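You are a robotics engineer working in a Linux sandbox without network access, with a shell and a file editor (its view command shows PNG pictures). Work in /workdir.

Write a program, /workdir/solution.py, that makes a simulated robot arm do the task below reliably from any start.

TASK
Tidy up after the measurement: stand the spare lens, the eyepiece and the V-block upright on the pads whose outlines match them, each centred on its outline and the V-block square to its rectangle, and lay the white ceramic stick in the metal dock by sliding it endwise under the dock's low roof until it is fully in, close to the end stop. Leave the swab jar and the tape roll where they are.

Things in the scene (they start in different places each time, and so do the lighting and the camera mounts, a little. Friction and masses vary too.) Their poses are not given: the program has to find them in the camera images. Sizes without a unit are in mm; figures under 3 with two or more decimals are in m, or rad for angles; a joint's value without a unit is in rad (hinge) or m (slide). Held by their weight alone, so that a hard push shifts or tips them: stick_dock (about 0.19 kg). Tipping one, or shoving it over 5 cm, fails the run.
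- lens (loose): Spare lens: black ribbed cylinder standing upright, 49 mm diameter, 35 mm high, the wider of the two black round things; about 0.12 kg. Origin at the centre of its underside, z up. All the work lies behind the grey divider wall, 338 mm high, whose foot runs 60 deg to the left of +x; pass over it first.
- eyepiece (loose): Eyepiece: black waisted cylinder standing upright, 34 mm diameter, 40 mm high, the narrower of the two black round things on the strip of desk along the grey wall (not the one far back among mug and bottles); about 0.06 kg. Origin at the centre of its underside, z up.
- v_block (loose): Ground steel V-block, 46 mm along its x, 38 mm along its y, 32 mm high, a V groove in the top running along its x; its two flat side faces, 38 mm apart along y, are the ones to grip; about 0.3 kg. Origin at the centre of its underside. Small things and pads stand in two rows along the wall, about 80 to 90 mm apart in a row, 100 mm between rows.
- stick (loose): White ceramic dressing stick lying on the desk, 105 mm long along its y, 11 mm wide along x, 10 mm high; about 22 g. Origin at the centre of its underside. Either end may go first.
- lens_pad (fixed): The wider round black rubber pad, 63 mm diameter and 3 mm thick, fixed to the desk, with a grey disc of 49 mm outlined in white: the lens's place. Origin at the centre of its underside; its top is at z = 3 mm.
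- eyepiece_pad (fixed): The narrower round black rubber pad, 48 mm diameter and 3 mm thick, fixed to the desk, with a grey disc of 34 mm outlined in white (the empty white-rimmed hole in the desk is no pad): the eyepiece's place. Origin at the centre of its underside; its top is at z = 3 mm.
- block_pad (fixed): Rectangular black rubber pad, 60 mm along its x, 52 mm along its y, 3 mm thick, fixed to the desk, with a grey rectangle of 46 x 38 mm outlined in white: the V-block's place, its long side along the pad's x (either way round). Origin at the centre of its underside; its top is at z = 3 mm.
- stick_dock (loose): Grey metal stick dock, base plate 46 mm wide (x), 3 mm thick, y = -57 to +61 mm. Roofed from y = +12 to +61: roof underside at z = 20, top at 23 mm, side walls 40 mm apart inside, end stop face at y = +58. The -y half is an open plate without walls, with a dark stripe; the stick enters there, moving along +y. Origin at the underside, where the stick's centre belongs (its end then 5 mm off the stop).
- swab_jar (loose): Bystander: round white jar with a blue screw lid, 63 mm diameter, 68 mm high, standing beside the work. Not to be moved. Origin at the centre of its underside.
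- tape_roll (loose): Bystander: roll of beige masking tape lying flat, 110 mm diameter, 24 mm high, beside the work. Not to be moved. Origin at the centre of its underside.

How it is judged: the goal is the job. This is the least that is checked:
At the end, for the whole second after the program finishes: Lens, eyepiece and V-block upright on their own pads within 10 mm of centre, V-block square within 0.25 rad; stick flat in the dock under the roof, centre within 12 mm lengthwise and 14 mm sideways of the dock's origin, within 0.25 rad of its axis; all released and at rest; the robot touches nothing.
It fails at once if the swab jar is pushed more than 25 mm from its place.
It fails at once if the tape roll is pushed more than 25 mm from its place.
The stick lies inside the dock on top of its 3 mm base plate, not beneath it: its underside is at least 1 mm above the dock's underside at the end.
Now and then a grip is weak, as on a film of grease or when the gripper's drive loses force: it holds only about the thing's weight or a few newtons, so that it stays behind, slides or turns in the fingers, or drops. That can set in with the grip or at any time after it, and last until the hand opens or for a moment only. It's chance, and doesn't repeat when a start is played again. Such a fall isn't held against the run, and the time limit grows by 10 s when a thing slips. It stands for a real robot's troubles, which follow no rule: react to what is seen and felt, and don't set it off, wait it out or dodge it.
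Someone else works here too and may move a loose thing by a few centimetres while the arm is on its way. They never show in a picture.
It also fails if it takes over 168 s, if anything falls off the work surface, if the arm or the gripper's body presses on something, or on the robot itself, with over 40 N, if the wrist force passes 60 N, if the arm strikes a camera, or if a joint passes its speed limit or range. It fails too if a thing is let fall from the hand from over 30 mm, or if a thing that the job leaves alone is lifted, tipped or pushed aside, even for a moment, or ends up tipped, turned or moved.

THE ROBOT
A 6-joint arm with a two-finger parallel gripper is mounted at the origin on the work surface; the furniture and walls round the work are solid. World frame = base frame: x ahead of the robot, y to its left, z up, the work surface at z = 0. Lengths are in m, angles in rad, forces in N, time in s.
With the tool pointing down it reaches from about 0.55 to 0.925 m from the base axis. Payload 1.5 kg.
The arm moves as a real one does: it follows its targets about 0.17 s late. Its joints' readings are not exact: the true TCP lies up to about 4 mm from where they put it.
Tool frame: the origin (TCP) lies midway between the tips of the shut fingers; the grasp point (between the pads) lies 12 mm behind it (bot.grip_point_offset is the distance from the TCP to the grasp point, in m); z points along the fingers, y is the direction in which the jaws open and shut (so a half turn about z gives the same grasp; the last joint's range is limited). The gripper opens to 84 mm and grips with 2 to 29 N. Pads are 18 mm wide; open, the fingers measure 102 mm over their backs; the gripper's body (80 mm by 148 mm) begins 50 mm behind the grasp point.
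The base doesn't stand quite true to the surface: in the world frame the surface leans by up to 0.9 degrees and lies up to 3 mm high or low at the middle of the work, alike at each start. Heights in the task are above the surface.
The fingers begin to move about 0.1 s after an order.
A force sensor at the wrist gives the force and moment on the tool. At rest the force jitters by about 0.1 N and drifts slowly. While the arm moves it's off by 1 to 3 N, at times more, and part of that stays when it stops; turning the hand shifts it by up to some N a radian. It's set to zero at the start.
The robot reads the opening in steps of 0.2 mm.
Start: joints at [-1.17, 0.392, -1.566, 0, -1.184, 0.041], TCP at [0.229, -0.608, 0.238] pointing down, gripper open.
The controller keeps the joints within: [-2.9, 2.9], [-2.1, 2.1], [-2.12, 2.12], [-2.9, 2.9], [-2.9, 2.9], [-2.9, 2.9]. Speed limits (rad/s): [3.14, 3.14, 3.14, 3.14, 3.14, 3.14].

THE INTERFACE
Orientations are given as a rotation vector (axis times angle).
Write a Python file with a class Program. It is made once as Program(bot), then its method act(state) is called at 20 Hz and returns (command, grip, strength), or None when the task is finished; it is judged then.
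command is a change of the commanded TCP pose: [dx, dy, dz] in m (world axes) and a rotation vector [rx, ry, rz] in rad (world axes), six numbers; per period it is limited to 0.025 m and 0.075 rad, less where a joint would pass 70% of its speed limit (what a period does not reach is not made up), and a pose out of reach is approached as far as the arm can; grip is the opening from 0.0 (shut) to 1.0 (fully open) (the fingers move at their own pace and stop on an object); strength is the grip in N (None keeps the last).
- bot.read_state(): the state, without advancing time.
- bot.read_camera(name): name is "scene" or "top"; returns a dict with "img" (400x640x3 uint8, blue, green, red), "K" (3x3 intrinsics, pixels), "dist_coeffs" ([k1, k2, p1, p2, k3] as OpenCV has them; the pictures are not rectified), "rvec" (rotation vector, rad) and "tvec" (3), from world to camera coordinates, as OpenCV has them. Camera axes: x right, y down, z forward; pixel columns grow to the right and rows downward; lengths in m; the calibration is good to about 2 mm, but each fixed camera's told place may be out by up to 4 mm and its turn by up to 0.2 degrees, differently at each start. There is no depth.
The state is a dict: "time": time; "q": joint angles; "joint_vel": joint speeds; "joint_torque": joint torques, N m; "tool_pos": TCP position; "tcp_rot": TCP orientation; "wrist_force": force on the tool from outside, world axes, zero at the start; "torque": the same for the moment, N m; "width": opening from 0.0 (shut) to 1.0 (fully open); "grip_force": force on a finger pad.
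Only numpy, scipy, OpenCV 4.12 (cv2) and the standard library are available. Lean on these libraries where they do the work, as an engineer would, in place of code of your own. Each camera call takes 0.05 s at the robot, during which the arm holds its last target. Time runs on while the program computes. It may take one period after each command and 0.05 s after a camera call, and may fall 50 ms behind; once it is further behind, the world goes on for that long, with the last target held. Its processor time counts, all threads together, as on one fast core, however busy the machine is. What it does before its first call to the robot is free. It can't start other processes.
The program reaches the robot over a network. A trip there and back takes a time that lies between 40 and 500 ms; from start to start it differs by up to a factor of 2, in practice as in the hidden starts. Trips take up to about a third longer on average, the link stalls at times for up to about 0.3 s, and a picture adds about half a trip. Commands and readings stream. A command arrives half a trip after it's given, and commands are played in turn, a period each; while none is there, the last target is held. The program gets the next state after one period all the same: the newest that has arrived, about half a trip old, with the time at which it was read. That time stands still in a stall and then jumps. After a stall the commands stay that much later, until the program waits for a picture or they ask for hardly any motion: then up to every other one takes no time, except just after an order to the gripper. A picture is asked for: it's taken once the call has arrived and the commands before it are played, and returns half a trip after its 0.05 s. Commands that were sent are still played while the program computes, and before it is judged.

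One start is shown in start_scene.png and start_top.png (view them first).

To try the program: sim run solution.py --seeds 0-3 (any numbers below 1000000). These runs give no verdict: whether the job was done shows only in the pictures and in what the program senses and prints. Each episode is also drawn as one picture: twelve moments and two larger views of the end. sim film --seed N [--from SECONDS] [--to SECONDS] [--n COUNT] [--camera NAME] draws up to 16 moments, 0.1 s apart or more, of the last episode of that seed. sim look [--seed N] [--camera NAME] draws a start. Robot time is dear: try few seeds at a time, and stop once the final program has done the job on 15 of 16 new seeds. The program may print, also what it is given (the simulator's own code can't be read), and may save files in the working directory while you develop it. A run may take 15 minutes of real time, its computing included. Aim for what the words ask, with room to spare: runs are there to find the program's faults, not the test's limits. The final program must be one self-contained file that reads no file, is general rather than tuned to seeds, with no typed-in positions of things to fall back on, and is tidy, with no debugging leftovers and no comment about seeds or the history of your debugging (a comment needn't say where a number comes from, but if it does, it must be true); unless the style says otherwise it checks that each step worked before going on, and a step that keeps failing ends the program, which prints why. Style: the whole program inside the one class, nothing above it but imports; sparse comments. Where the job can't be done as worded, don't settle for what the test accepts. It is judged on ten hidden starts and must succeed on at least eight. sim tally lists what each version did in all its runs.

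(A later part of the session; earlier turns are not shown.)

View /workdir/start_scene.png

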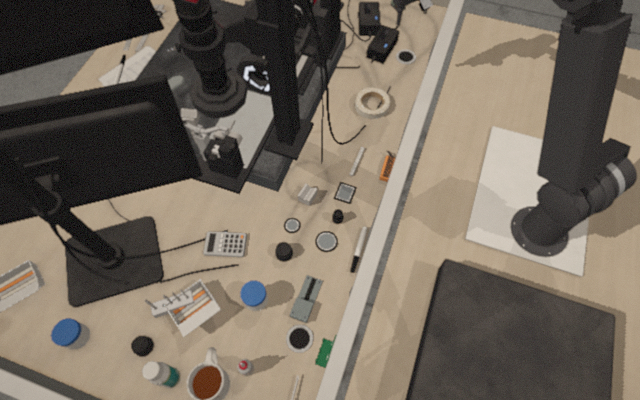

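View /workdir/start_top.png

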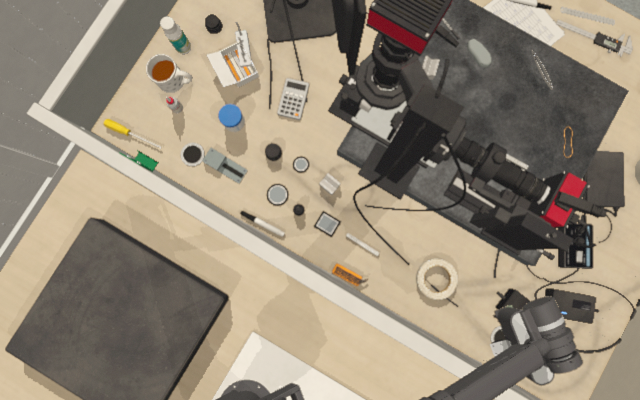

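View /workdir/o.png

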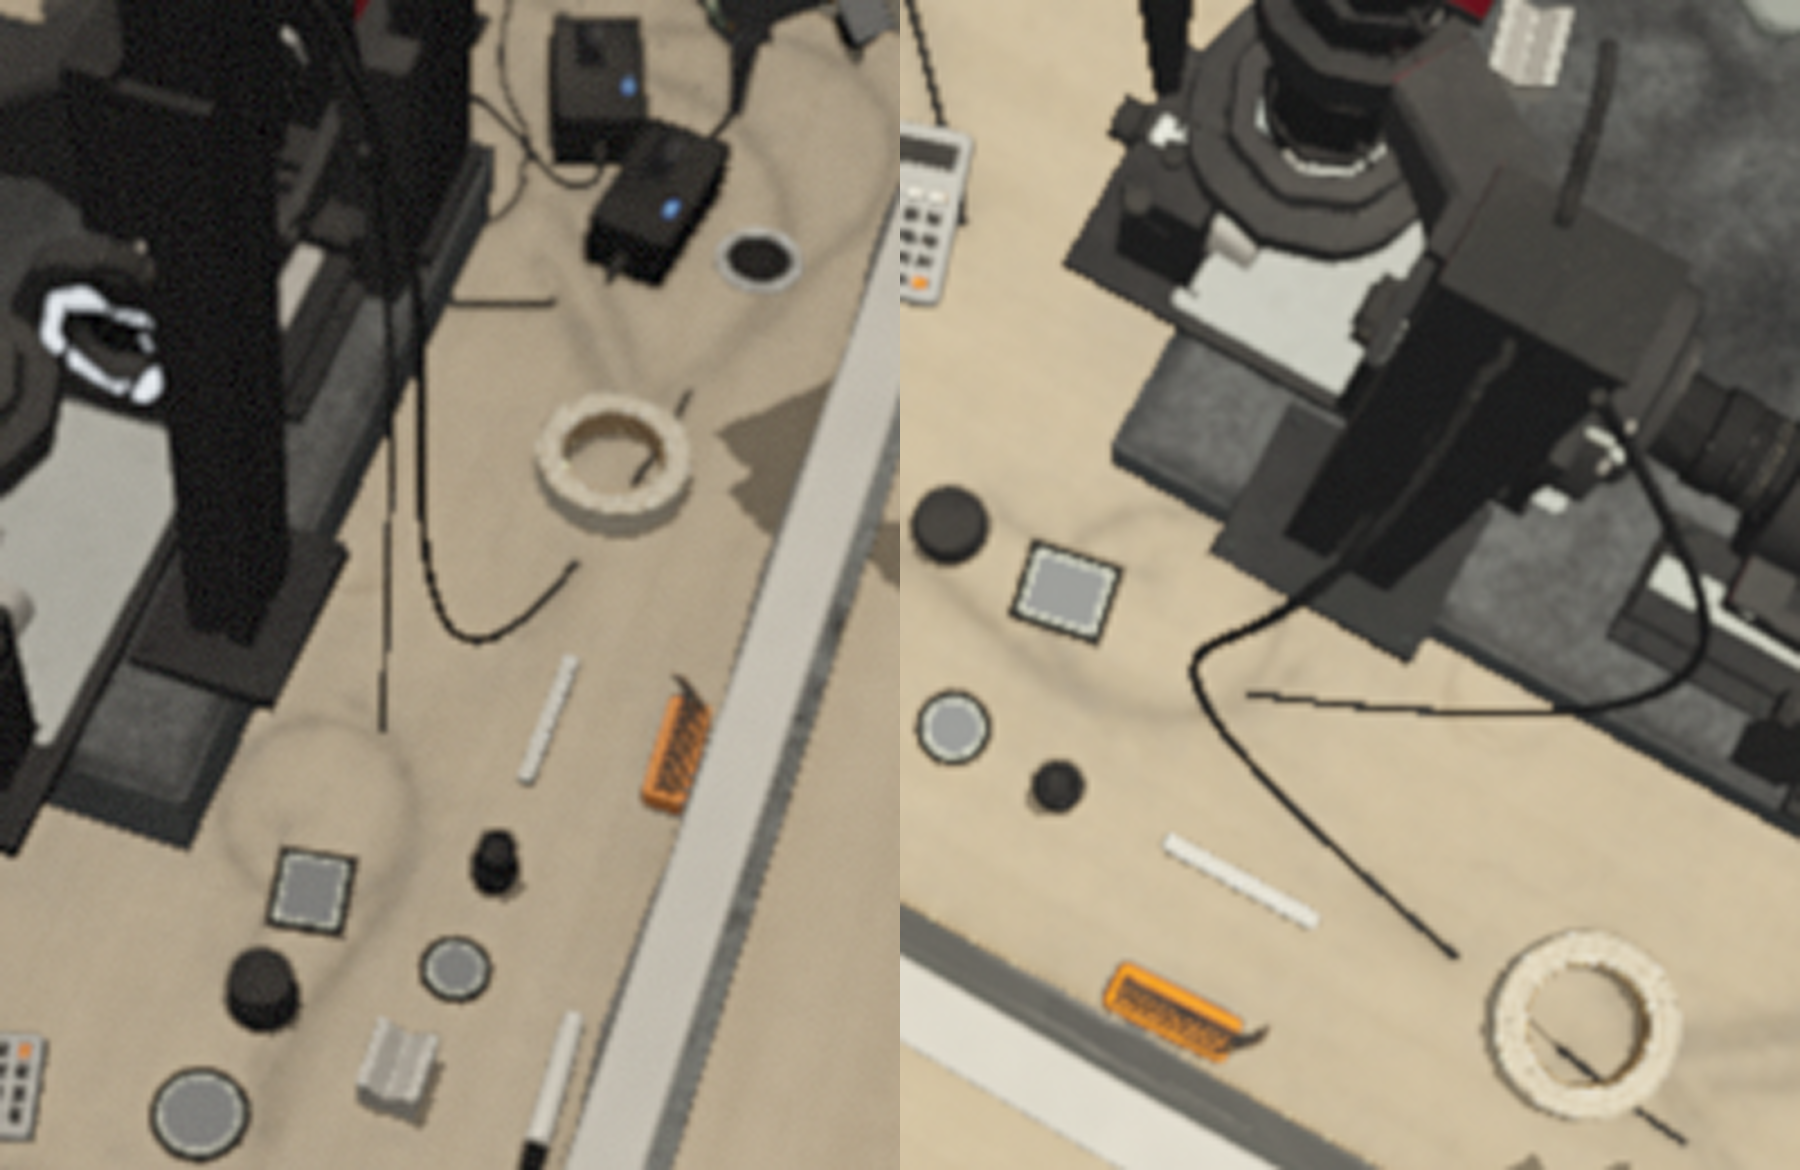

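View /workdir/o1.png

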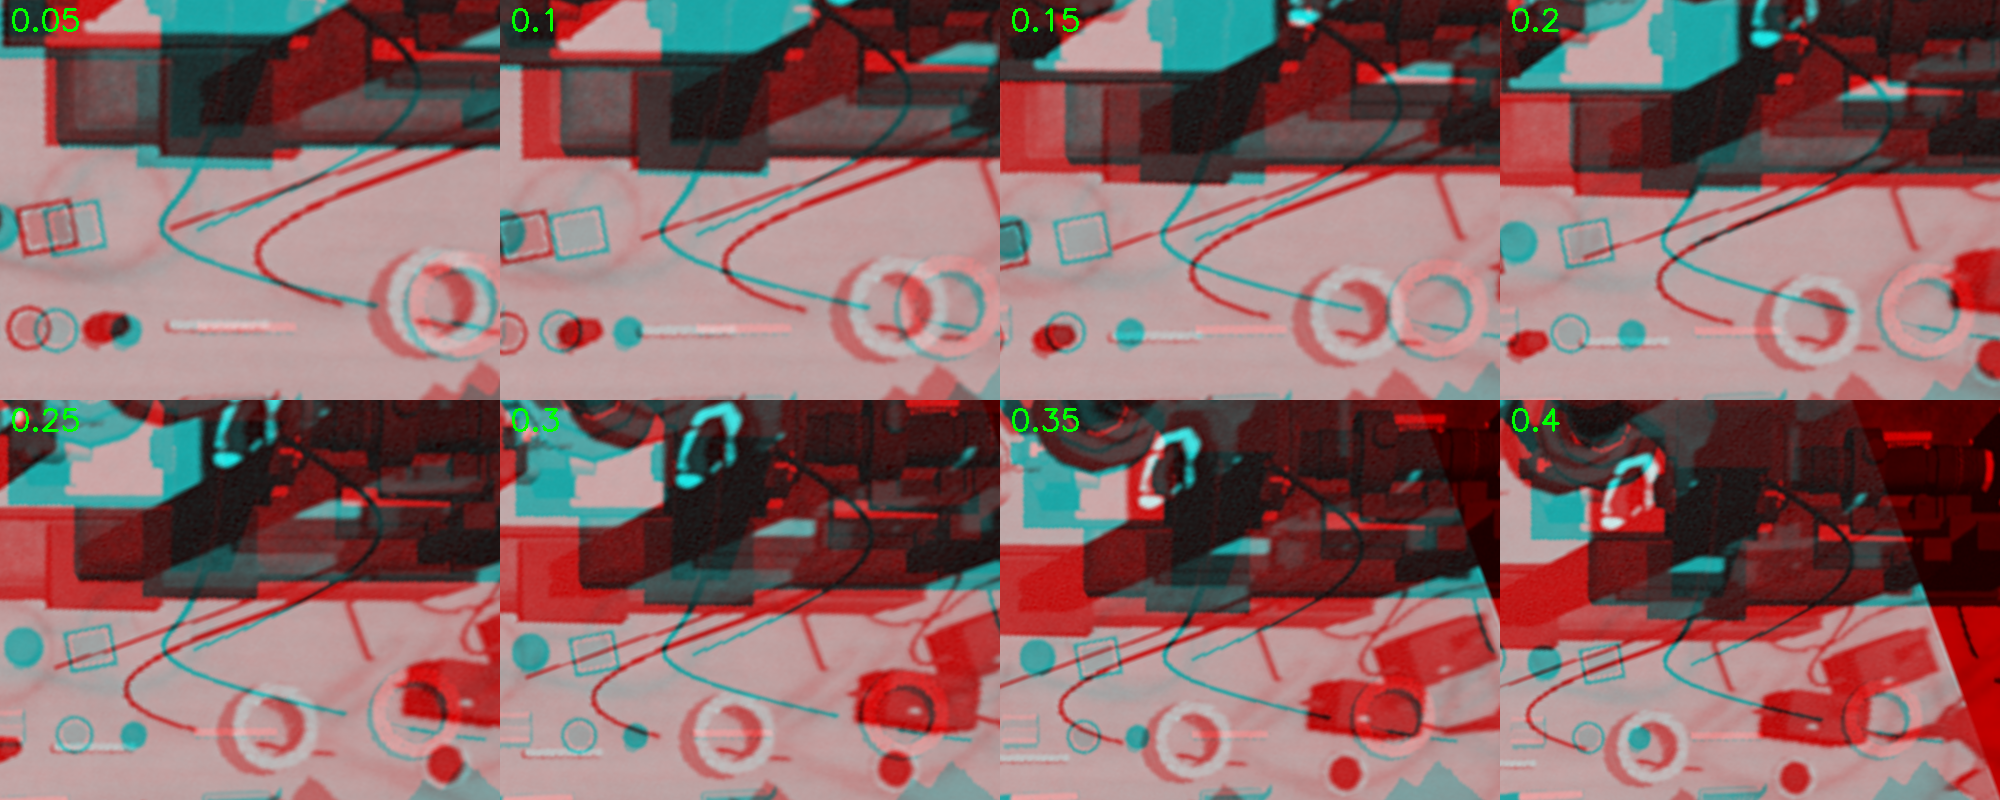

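```bash
cd /workdir; cat > probe.py <<'E'
import numpy as np, pickle
from scipy.spatial.transform import Rotation as R
a=np.radians(60); U=np.array([np.cos(a),np.sin(a),0]); V=np.array([np.sin(a),-np.cos(a),0]); Z=np.array([0,0,1.])
class Program:
    def __init__(s,bot):
        s.bot=bot; s.log=[]; s.g=s.run(); s.grip=1.; s.pics=[]
    def act(s,st):
        s.st=st
        c=next(s.g,None)
        if c is None:
            pickle.dump((s.log,s.pics),open('probe.pkl','wb')); return None
        s.log.append((st,c,s.grip))
        return c,s.grip,20
    def mv(s,d,r,n):
        w=np.diff(.5-.5*np.cos(np.linspace(0,np.pi,n+1)))
        for k in w: yield np.r_[d,r]*k
        for _ in range(14): yield np.zeros(6)
    def run(s):
        z=np.zeros(3)
        yield from s.mv(Z*.15,z,20)
        yield from s.mv(z,U*.3,15)
        yield from s.mv(z,-U*.3,15)
        yield from s.mv(z,V*.3,15)
        yield from s.mv(z,-V*.3,15)
        yield from s.mv(z,Z*.5,15)
        s.grip=0
        yield from s.mv(U*.1+V*.05,-Z*.5,20)
        s.grip=1
        yield from s.mv(-U*.1,z,20)
        s.pics.append((s.st,[s.bot.read_camera(n) for n in('scene','top')]))
E
sim run probe.py --seeds 0; ls pics
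```

```text
seed 0: ran (14.42 s)
  peaks (forces smoothed over 0.04 s; joint_speed as a share of its limit): {'wrist_N': 0.49, 'joint_speed': 0.31}
seed 0 drawn, picture: /workdir/pics/film_13_0.png
1 run
film_13_0.png
look_1.png
```

View /workdir/pics/film_13_0.png

```bash
cd /workdir; cat > kin.py <<'E'
import numpy as np,pickle
from scipy.spatial.transform import Rotation as R
from scipy.optimize import least_squares
np.set_printoptions(precision=4,suppress=True,linewidth=200)
log,pics=pickle.load(open('probe.pkl','rb'))
Q=np.array([l[0]['q'] for l in log]);P=np.array([l[0]['tool_pos'] for l in log]);Rr=R.from_rotvec([l[0]['tcp_rot'] for l in log])
cum=P[0]+np.cumsum([l[1][:3] for l in log],0)
for i in list(range(0,36,2))+list(range(36,len(log),6)):
    s=log[i][0];print(i,round(s['time'],3),s['q'],s['tool_pos'],(cum[i]-P[i])*1e3,s['wrist_force'].round(2),round(s['width'],3),round(s['grip_force'],1))
# product of exponentials around first pose
def fk(x,q):
    Rm=R.identity(len(q));p=np.zeros((len(q),3))
    for j in range(6):
        w=x[6*j:6*j+3];w=w/np.linalg.norm(w);c=x[6*j+3:6*j+6]
        r=R.from_rotvec(np.outer(q[:,j]-Q[0,j],w)); p=p+Rm.apply(c-r.apply(c)); Rm=Rm*r
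    return Rm*Rr[0],p+Rm.apply(P[0])
def res(x):
    r,p=fk(x,Q); return np.r_[(p-P).ravel(),(r*Rr.inv()).as_rotvec().ravel()*.3,[ (np.linalg.norm(x[6*j:6*j+3])-1) for j in range(6)],[1e-4*x[6*j:6*j+3]@x[6*j+3:6*j+6] for j in range(6)]]
best=None
for t in range(6):
    o=least_squares(res,np.random.randn(36)*.5)
    if best is None or o.cost<best.cost:best=o
print(best.cost);Rz=R.from_rotvec([0,0,-Q[0,0]])
for j in range(6):print(Rz.apply(best.x[6*j:6*j+3]),Rz.apply(best.x[6*j+3:6*j+6]))
print(Rz.apply(P[0]),(Rz*Rr[0]).as_matrix())
E
python3 kin.py
```

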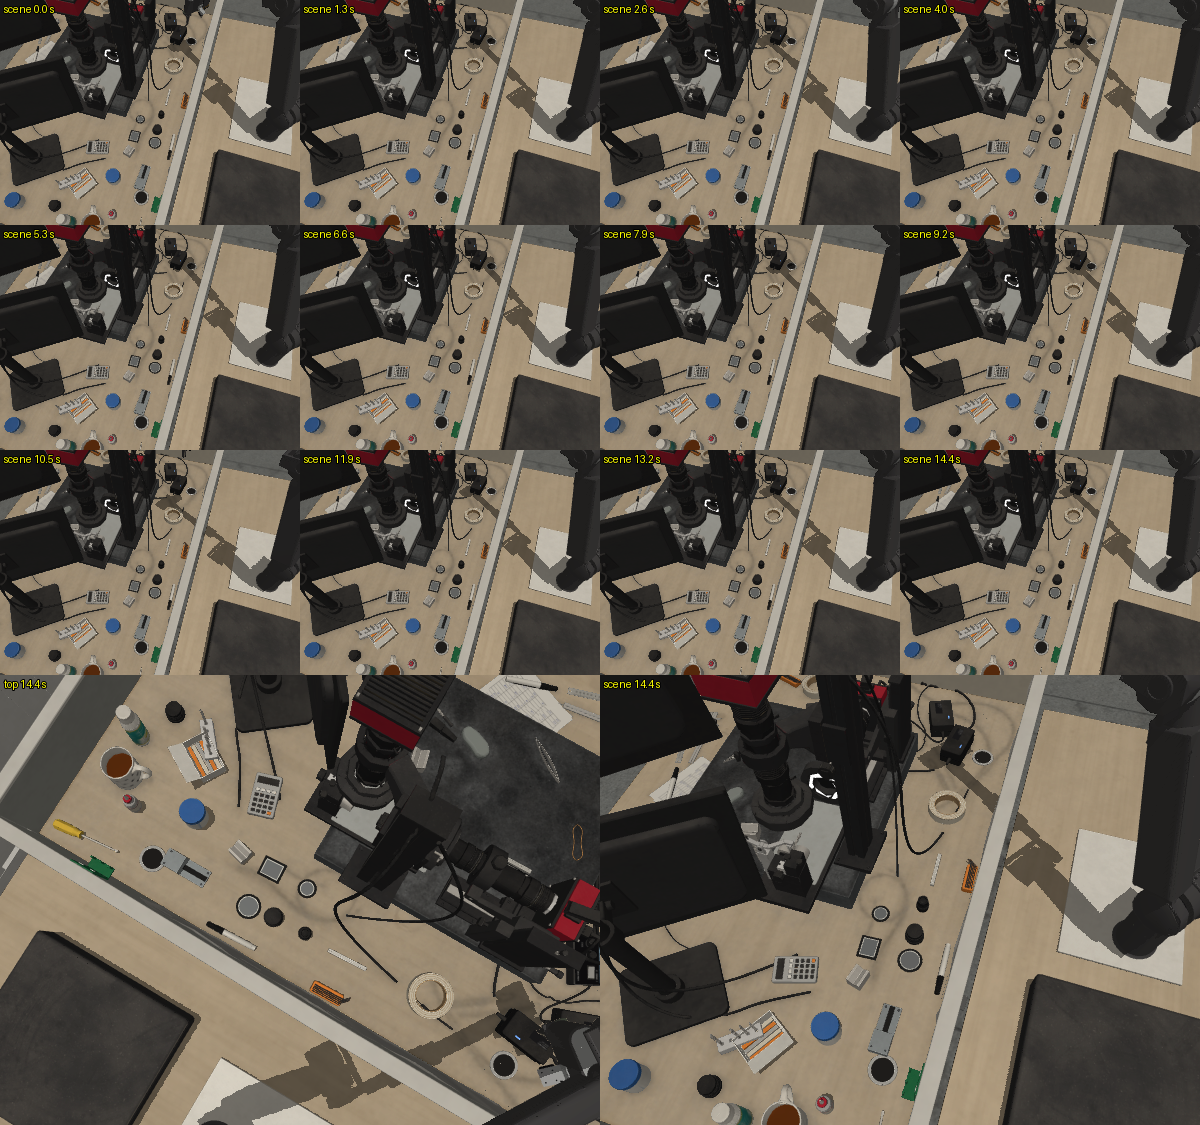

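```text
0 0.0 [-1.1702  0.3921 -1.566   0.0001 -1.1841  0.0408] [ 0.2289 -0.6083  0.2381] [0.     0.     0.9234] [0. 0. 0.] 1.0 0.0
2 0.0 [-1.1702  0.3921 -1.566   0.0001 -1.1841  0.0408] [ 0.2289 -0.6083  0.2381] [0.     0.     8.1745] [0. 0. 0.] 1.0 0.0
4 0.092 [-1.1702  0.3921 -1.5659  0.0001 -1.1841  0.0408] [ 0.2289 -0.6083  0.2382] [-0.0155  0.0094 21.9535] [-0.04 -0.06  0.09] 1.0 0.0
6 0.192 [-1.1702  0.3921 -1.5658  0.0001 -1.1841  0.0408] [ 0.2289 -0.6084  0.2382] [-0.031   0.0623 40.8798] [-0.    0.12  0.02] 1.0 0.0
8 0.283 [-1.1702  0.392  -1.5644  0.0001 -1.1859  0.0408] [ 0.2289 -0.6085  0.2389] [-0.091   0.1828 62.4828] [ 0.11 -0.59 -0.49] 1.0 0.0
10 0.392 [-1.1702  0.3879 -1.5573  0.0001 -1.1991  0.0408] [ 0.2288 -0.6081  0.2449] [ 0.0689 -0.1779 79.9936] [-0.74 -0.04 -0.09] 1.0 0.0
12 0.492 [-1.1702  0.3793 -1.5435  0.0001 -1.221   0.0408] [ 0.2288 -0.6082  0.2568] [ 0.0365 -0.0926 90.3678] [ 0.09  0.38 -0.48] 1.0 0.0
14 0.592 [-1.1702  0.3676 -1.5223  0.0002 -1.2527  0.0408] [ 0.2289 -0.6085  0.2743] [-0.0827  0.1435 91.8773] [-1.02  0.35 -1.15] 1.0 0.0
16 0.7 [-1.1702  0.3542 -1.4926  0.0001 -1.295   0.0408] [ 0.229  -0.6087  0.2971] [-0.1585  0.3662 82.8449] [-0.84  0.03 -0.29] 1.0 0.0
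18 0.792 [-1.1702  0.3435 -1.4636  0.0001 -1.334   0.0408] [ 0.2291 -0.6088  0.318 ] [-0.2342  0.5239 69.2365] [-0.57  0.53 -0.66] 1.0 0.0
20 0.883 [-1.1702  0.3344 -1.4334  0.0001 -1.3724  0.0408] [ 0.2291 -0.609   0.3385] [-0.2754  0.6511 49.683 ] [-0.74 -0.4  -0.26] 1.0 0.0
22 1.0 [-1.1702  0.3262 -1.3988  0.0001 -1.4144  0.0408] [ 0.2292 -0.609   0.3607] [-0.3045  0.6812 27.4399] [ 0.1   0.27 -0.46] 1.0 0.0
24 1.092 [-1.1702  0.322  -1.3764  0.0001 -1.4407  0.0408] [ 0.2292 -0.609   0.3744] [-0.2953  0.6591 13.7342] [-0.25  0.07  0.24] 1.0 0.0
26 1.192 [-1.1702  0.3197 -1.3605  0.0001 -1.459   0.0408] [ 0.2291 -0.6089  0.3837] [-0.2553  0.5938  4.4067] [0.03 0.13 0.23] 1.0 0.0
28 1.3 [-1.1702  0.3191 -1.3543  0.0001 -1.4672  0.0408] [ 0.229  -0.6086  0.3872] [-0.1462  0.3147  0.9494] [-0.28 -0.11  0.1 ] 1.0 0.0
30 1.392 [-1.1702  0.3191 -1.3532  0.0001 -1.4695  0.0408] [ 0.2289 -0.6083  0.3877] [-0.0285  0.0243  0.4171] [-0.24  0.11 -0.15] 1.0 0.0
32 1.5 [-1.1702  0.3191 -1.3527  0.0001 -1.4705  0.0408] [ 0.2288 -0.6082  0.388 ] [ 0.0088 -0.0619  0.1762] [-0.1   0.17 -0.16] 1.0 0.0
34 1.6 [-1.1702  0.3191 -1.3524  0.0001 -1.4707  0.0408] [ 0.2289 -0.6083  0.3881] [ 0.0057 -0.0183  0.0076] [-0.09  0.26 -0.24] 1.0 0.0
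36 1.7 [-1.1702  0.3191 -1.3522  0.0001 -1.4708  0.0408] [ 0.2289 -0.6083  0.3882] [-0.0191  0.0064 -0.0755] [ 0.03  0.09 -0.2 ] 1.0 0.0
42 2.0 [-1.1701  0.3191 -1.3494 -0.0026 -1.476   0.0417] [ 0.228  -0.6081  0.3897] [ 0.8818 -0.2052 -1.531 ] [ 0.02  0.06 -0.57] 1.0 0.0
48 2.292 [-1.1445  0.3663 -1.2907 -0.0653 -1.5728  0.0711] [ 0.2267 -0.6082  0.3917] [ 2.1434 -0.094  -3.5925] [-0.14  0.61  0.2 ] 1.0 0.0
54 2.583 [-1.1097  0.441  -1.2113 -0.1452 -1.7056  0.0984] [ 0.2275 -0.6087  0.3906] [ 1.3499  0.3662 -2.4776] [0.05 0.12 0.45] 1.0 0.0
60 2.9 [-1.101   0.46   -1.1938 -0.1634 -1.7369  0.1038] [ 0.2284 -0.6084  0.3894] [ 0.5051  0.0527 -1.2837] [-0.05  0.    0.45] 1.0 0.0
66 3.2 [-1.1002  0.4615 -1.1933 -0.164  -1.7379  0.1041] [ 0.2287 -0.6084  0.3888] [ 0.1271  0.0429 -0.6104] [-0.06  0.01  0.39] 1.0 0.0
72 3.5 [-1.1001  0.4604 -1.196  -0.1592 -1.727   0.1041] [ 0.2308 -0.6096  0.3872] [-1.925   1.2609  0.9858] [0.03 0.16 0.18] 1.0 0.0
78 3.8 [-1.1264  0.3952 -1.2667 -0.0877 -1.6081  0.0818] [ 0.2328 -0.6085  0.3866] [-3.9484  0.1424  1.4977] [ 0.03 -0.16  0.49] 1.0 0.0
84 4.092 [-1.16    0.3307 -1.3387 -0.0127 -1.4902  0.0484] [ 0.2319 -0.608   0.3879] [-3.067  -0.3137  0.2903] [-0.13  0.29 -0.05] 1.0 0.0
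90 4.383 [-1.1686  0.3207 -1.3508 -0.0008 -1.4718  0.0414] [ 0.2298 -0.6084  0.3879] [-0.9336  0.1245  0.21  ] [-0.16  0.16 -0.39] 1.0 0.0
96 4.7 [-1.1702  0.3192 -1.3517 -0.0001 -1.4709  0.0409] [ 0.2289 -0.6085  0.3884] [-0.027   0.1634 -0.2234] [-0.1   0.15 -0.17] 1.0 0.0
102 4.992 [-1.1779  0.3221 -1.3431  0.0193 -1.4892  0.0305] [ 0.2285 -0.6063  0.39  ] [ 0.3603 -2.0517 -1.8829] [0.35 0.32 0.14] 1.0 0.0
108 5.292 [-1.2274  0.3814 -1.262   0.1304 -1.6071 -0.018 ] [ 0.2287 -0.6071  0.39  ] [ 0.1528 -1.1611 -1.8269] [ 0.24 -0.17  0.66] 1.0 0.0
114 5.592 [-1.265   0.4322 -1.2013  0.2132 -1.701  -0.0452] [ 0.2281 -0.6083  0.3891] [ 0.7859 -0.0513 -0.9267] [-0.49  0.13  1.48] 1.0 0.0
120 5.883 [-1.2672  0.4378 -1.1948  0.2211 -1.7109 -0.0476] [ 0.2288 -0.6081  0.389 ] [ 0.0181 -0.1708 -0.8432] [-0.02  0.06  1.56] 1.0 0.0
126 6.183 [-1.2672  0.4388 -1.1943  0.2214 -1.7113 -0.0477] [ 0.229  -0.6083  0.3886] [-0.1116 -0.0198 -0.4375] [-0.1   0.17  1.47] 1.0 0.0
132 6.492 [-1.2608  0.4284 -1.211   0.1934 -1.679  -0.041 ] [ 0.2261 -0.6114  0.3858] [2.7177 3.0963 2.3803] [-0.64 -0.07  0.84] 1.0 0.0
138 6.8 [-1.2077  0.3594 -1.297   0.0748 -1.5482  0.0037] [ 0.2265 -0.6104  0.3871] [2.3878 2.0643 1.0674] [-0.39  0.04  0.35] 1.0 0.0
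144 7.092 [-1.1748  0.3229 -1.3472  0.0059 -1.4768  0.0373] [ 0.2277 -0.6092  0.3879] [1.1255 0.8461 0.2081] [-0.35  0.36  0.04] 1.0 0.0
150 7.383 [-1.171   0.3198 -1.3513  0.0004 -1.4711  0.0405] [ 0.2286 -0.6087  0.3881] [0.2975 0.4364 0.0036] [-0.03  0.02 -0.07] 1.0 0.0
156 7.7 [-1.1702  0.319  -1.3518  0.0001 -1.4708  0.0407] [ 0.2289 -0.6084  0.3884] [-0.0048  0.1328 -0.2978] [ 0.06  0.14 -0.15] 1.0 0.0
162 7.992 [-1.1702  0.3189 -1.3519  0.     -1.4708 -0.0619] [ 0.2289 -0.6084  0.3885] [-0.0309  0.0846 -0.3459] [-1.34 -0.29 -0.15] 1.0 0.0
168 8.292 [-1.1702  0.3189 -1.3518  0.     -1.4708 -0.3323] [ 0.2289 -0.6084  0.3885] [-0.03    0.0882 -0.3424] [-1.83  0.01 -0.18] 1.0 0.0
174 8.583 [-1.1702  0.3189 -1.3519  0.     -1.4708 -0.4506] [ 0.2289 -0.6084  0.3885] [-0.0202  0.087  -0.3239] [-2.77  0.06 -0.27] 1.0 0.0
180 8.892 [-1.1702  0.3189 -1.3519  0.     -1.4708 -0.4588] [ 0.2289 -0.6084  0.3885] [ 2.2518  1.5895 -0.333 ] [-2.91 -0.1  -0.07] 1.0 0.0
186 9.2 [-1.1699  0.3189 -1.352  -0.0001 -1.4708 -0.4591] [ 0.229  -0.6083  0.3884] [32.0868 21.285  -0.2988] [-2.96 -0.39 -0.17] 0.99 0.0
192 9.45 [-1.1493  0.313  -1.3599 -0.0002 -1.4688 -0.3728] [ 0.2403 -0.6008  0.3884] [62.6589 41.4233 -0.257 ] [-2.75 -0.13  0.51] 0.691 0.0
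198 9.8 [-1.0683  0.2958 -1.3819 -0.0002 -1.4638 -0.061 ] [ 0.2841 -0.5721  0.3886] [38.1063 25.3566 -0.4581] [-1.23  0.32  0.31] 0.223 0.0
204 10.092 [-1.0086  0.2884 -1.3913 -0.0002 -1.4617  0.1628] [ 0.3157 -0.551   0.3886] [ 6.4269  4.3355 -0.4848] [0.3  0.46 0.12] 0.005 0.0
210 10.392 [-0.9969  0.2876 -1.3926 -0.0002 -1.4613  0.212 ] [ 0.3219 -0.5469  0.3885] [ 0.239   0.2202 -0.405 ] [-0.1  -0.01 -0.2 ] 0.005 0.0
216 10.692 [-0.9969  0.2876 -1.3926 -0.0002 -1.4614  0.2143] [ 0.3219 -0.5469  0.3885] [-4.532  -8.0554 -0.4007] [-0.13  0.03  0.09] 0.005 0.0
222 10.992 [-0.9969  0.2876 -1.3926 -0.0002 -1.4613  0.2136] [ 0.3219 -0.5469  0.3885] [-24.7493 -43.0736  -0.4022] [-0.17  0.11 -0.16] 0.098 0.0
228 11.292 [-1.0321  0.3145 -1.3553 -0.0002 -1.4696  0.1756] [ 0.3096 -0.5699  0.3897] [-32.7147 -55.0989  -1.5076] [-0.51 -0.06 -0.06] 0.493 0.0
234 11.583 [-1.0914  0.3657 -1.2894 -0.0002 -1.4865  0.1204] [ 0.2865 -0.6087  0.3883] [-14.3515 -24.6189  -0.1981] [-0.33  0.29 -0.28] 0.885 0.0
240 11.892 [-1.1246  0.3982 -1.245  -0.0002 -1.4986  0.0877] [ 0.2728 -0.6318  0.3882] [-0.6402 -1.4953 -0.0618] [ 0.24 -0.43 -0.4 ] 1.0 0.0
246 12.2 [-1.1262  0.4    -1.2414 -0.0002 -1.4999  0.0845] [ 0.2723 -0.6332  0.3887] [-0.0945 -0.0963 -0.5874] [ 0.26  0.2  -0.12] 1.0 0.0
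2.1571323324548465e-29
[-0.  0.  1.] [ 0.  0. -0.]
[0. 1. 0.] [-0.     -0.      0.2492]
[-0. -1.  0.] [0.191 0.    0.711]
[ 0.9259  0.     -0.3777] [0.2758 0.015  0.6763]
[-0.     -1.     -0.0001] [ 0.6496 -0.0001  0.5239]
[-0.0006  0.0001 -1.    ] [ 0.6493 -0.0265 -0.0004]
[ 0.6494 -0.0265  0.2381] [[ 0.9992 -0.0408 -0.0006]
 [-0.0408 -0.9992  0.0001]
 [-0.0006 -0.0001 -1.    ]]
```

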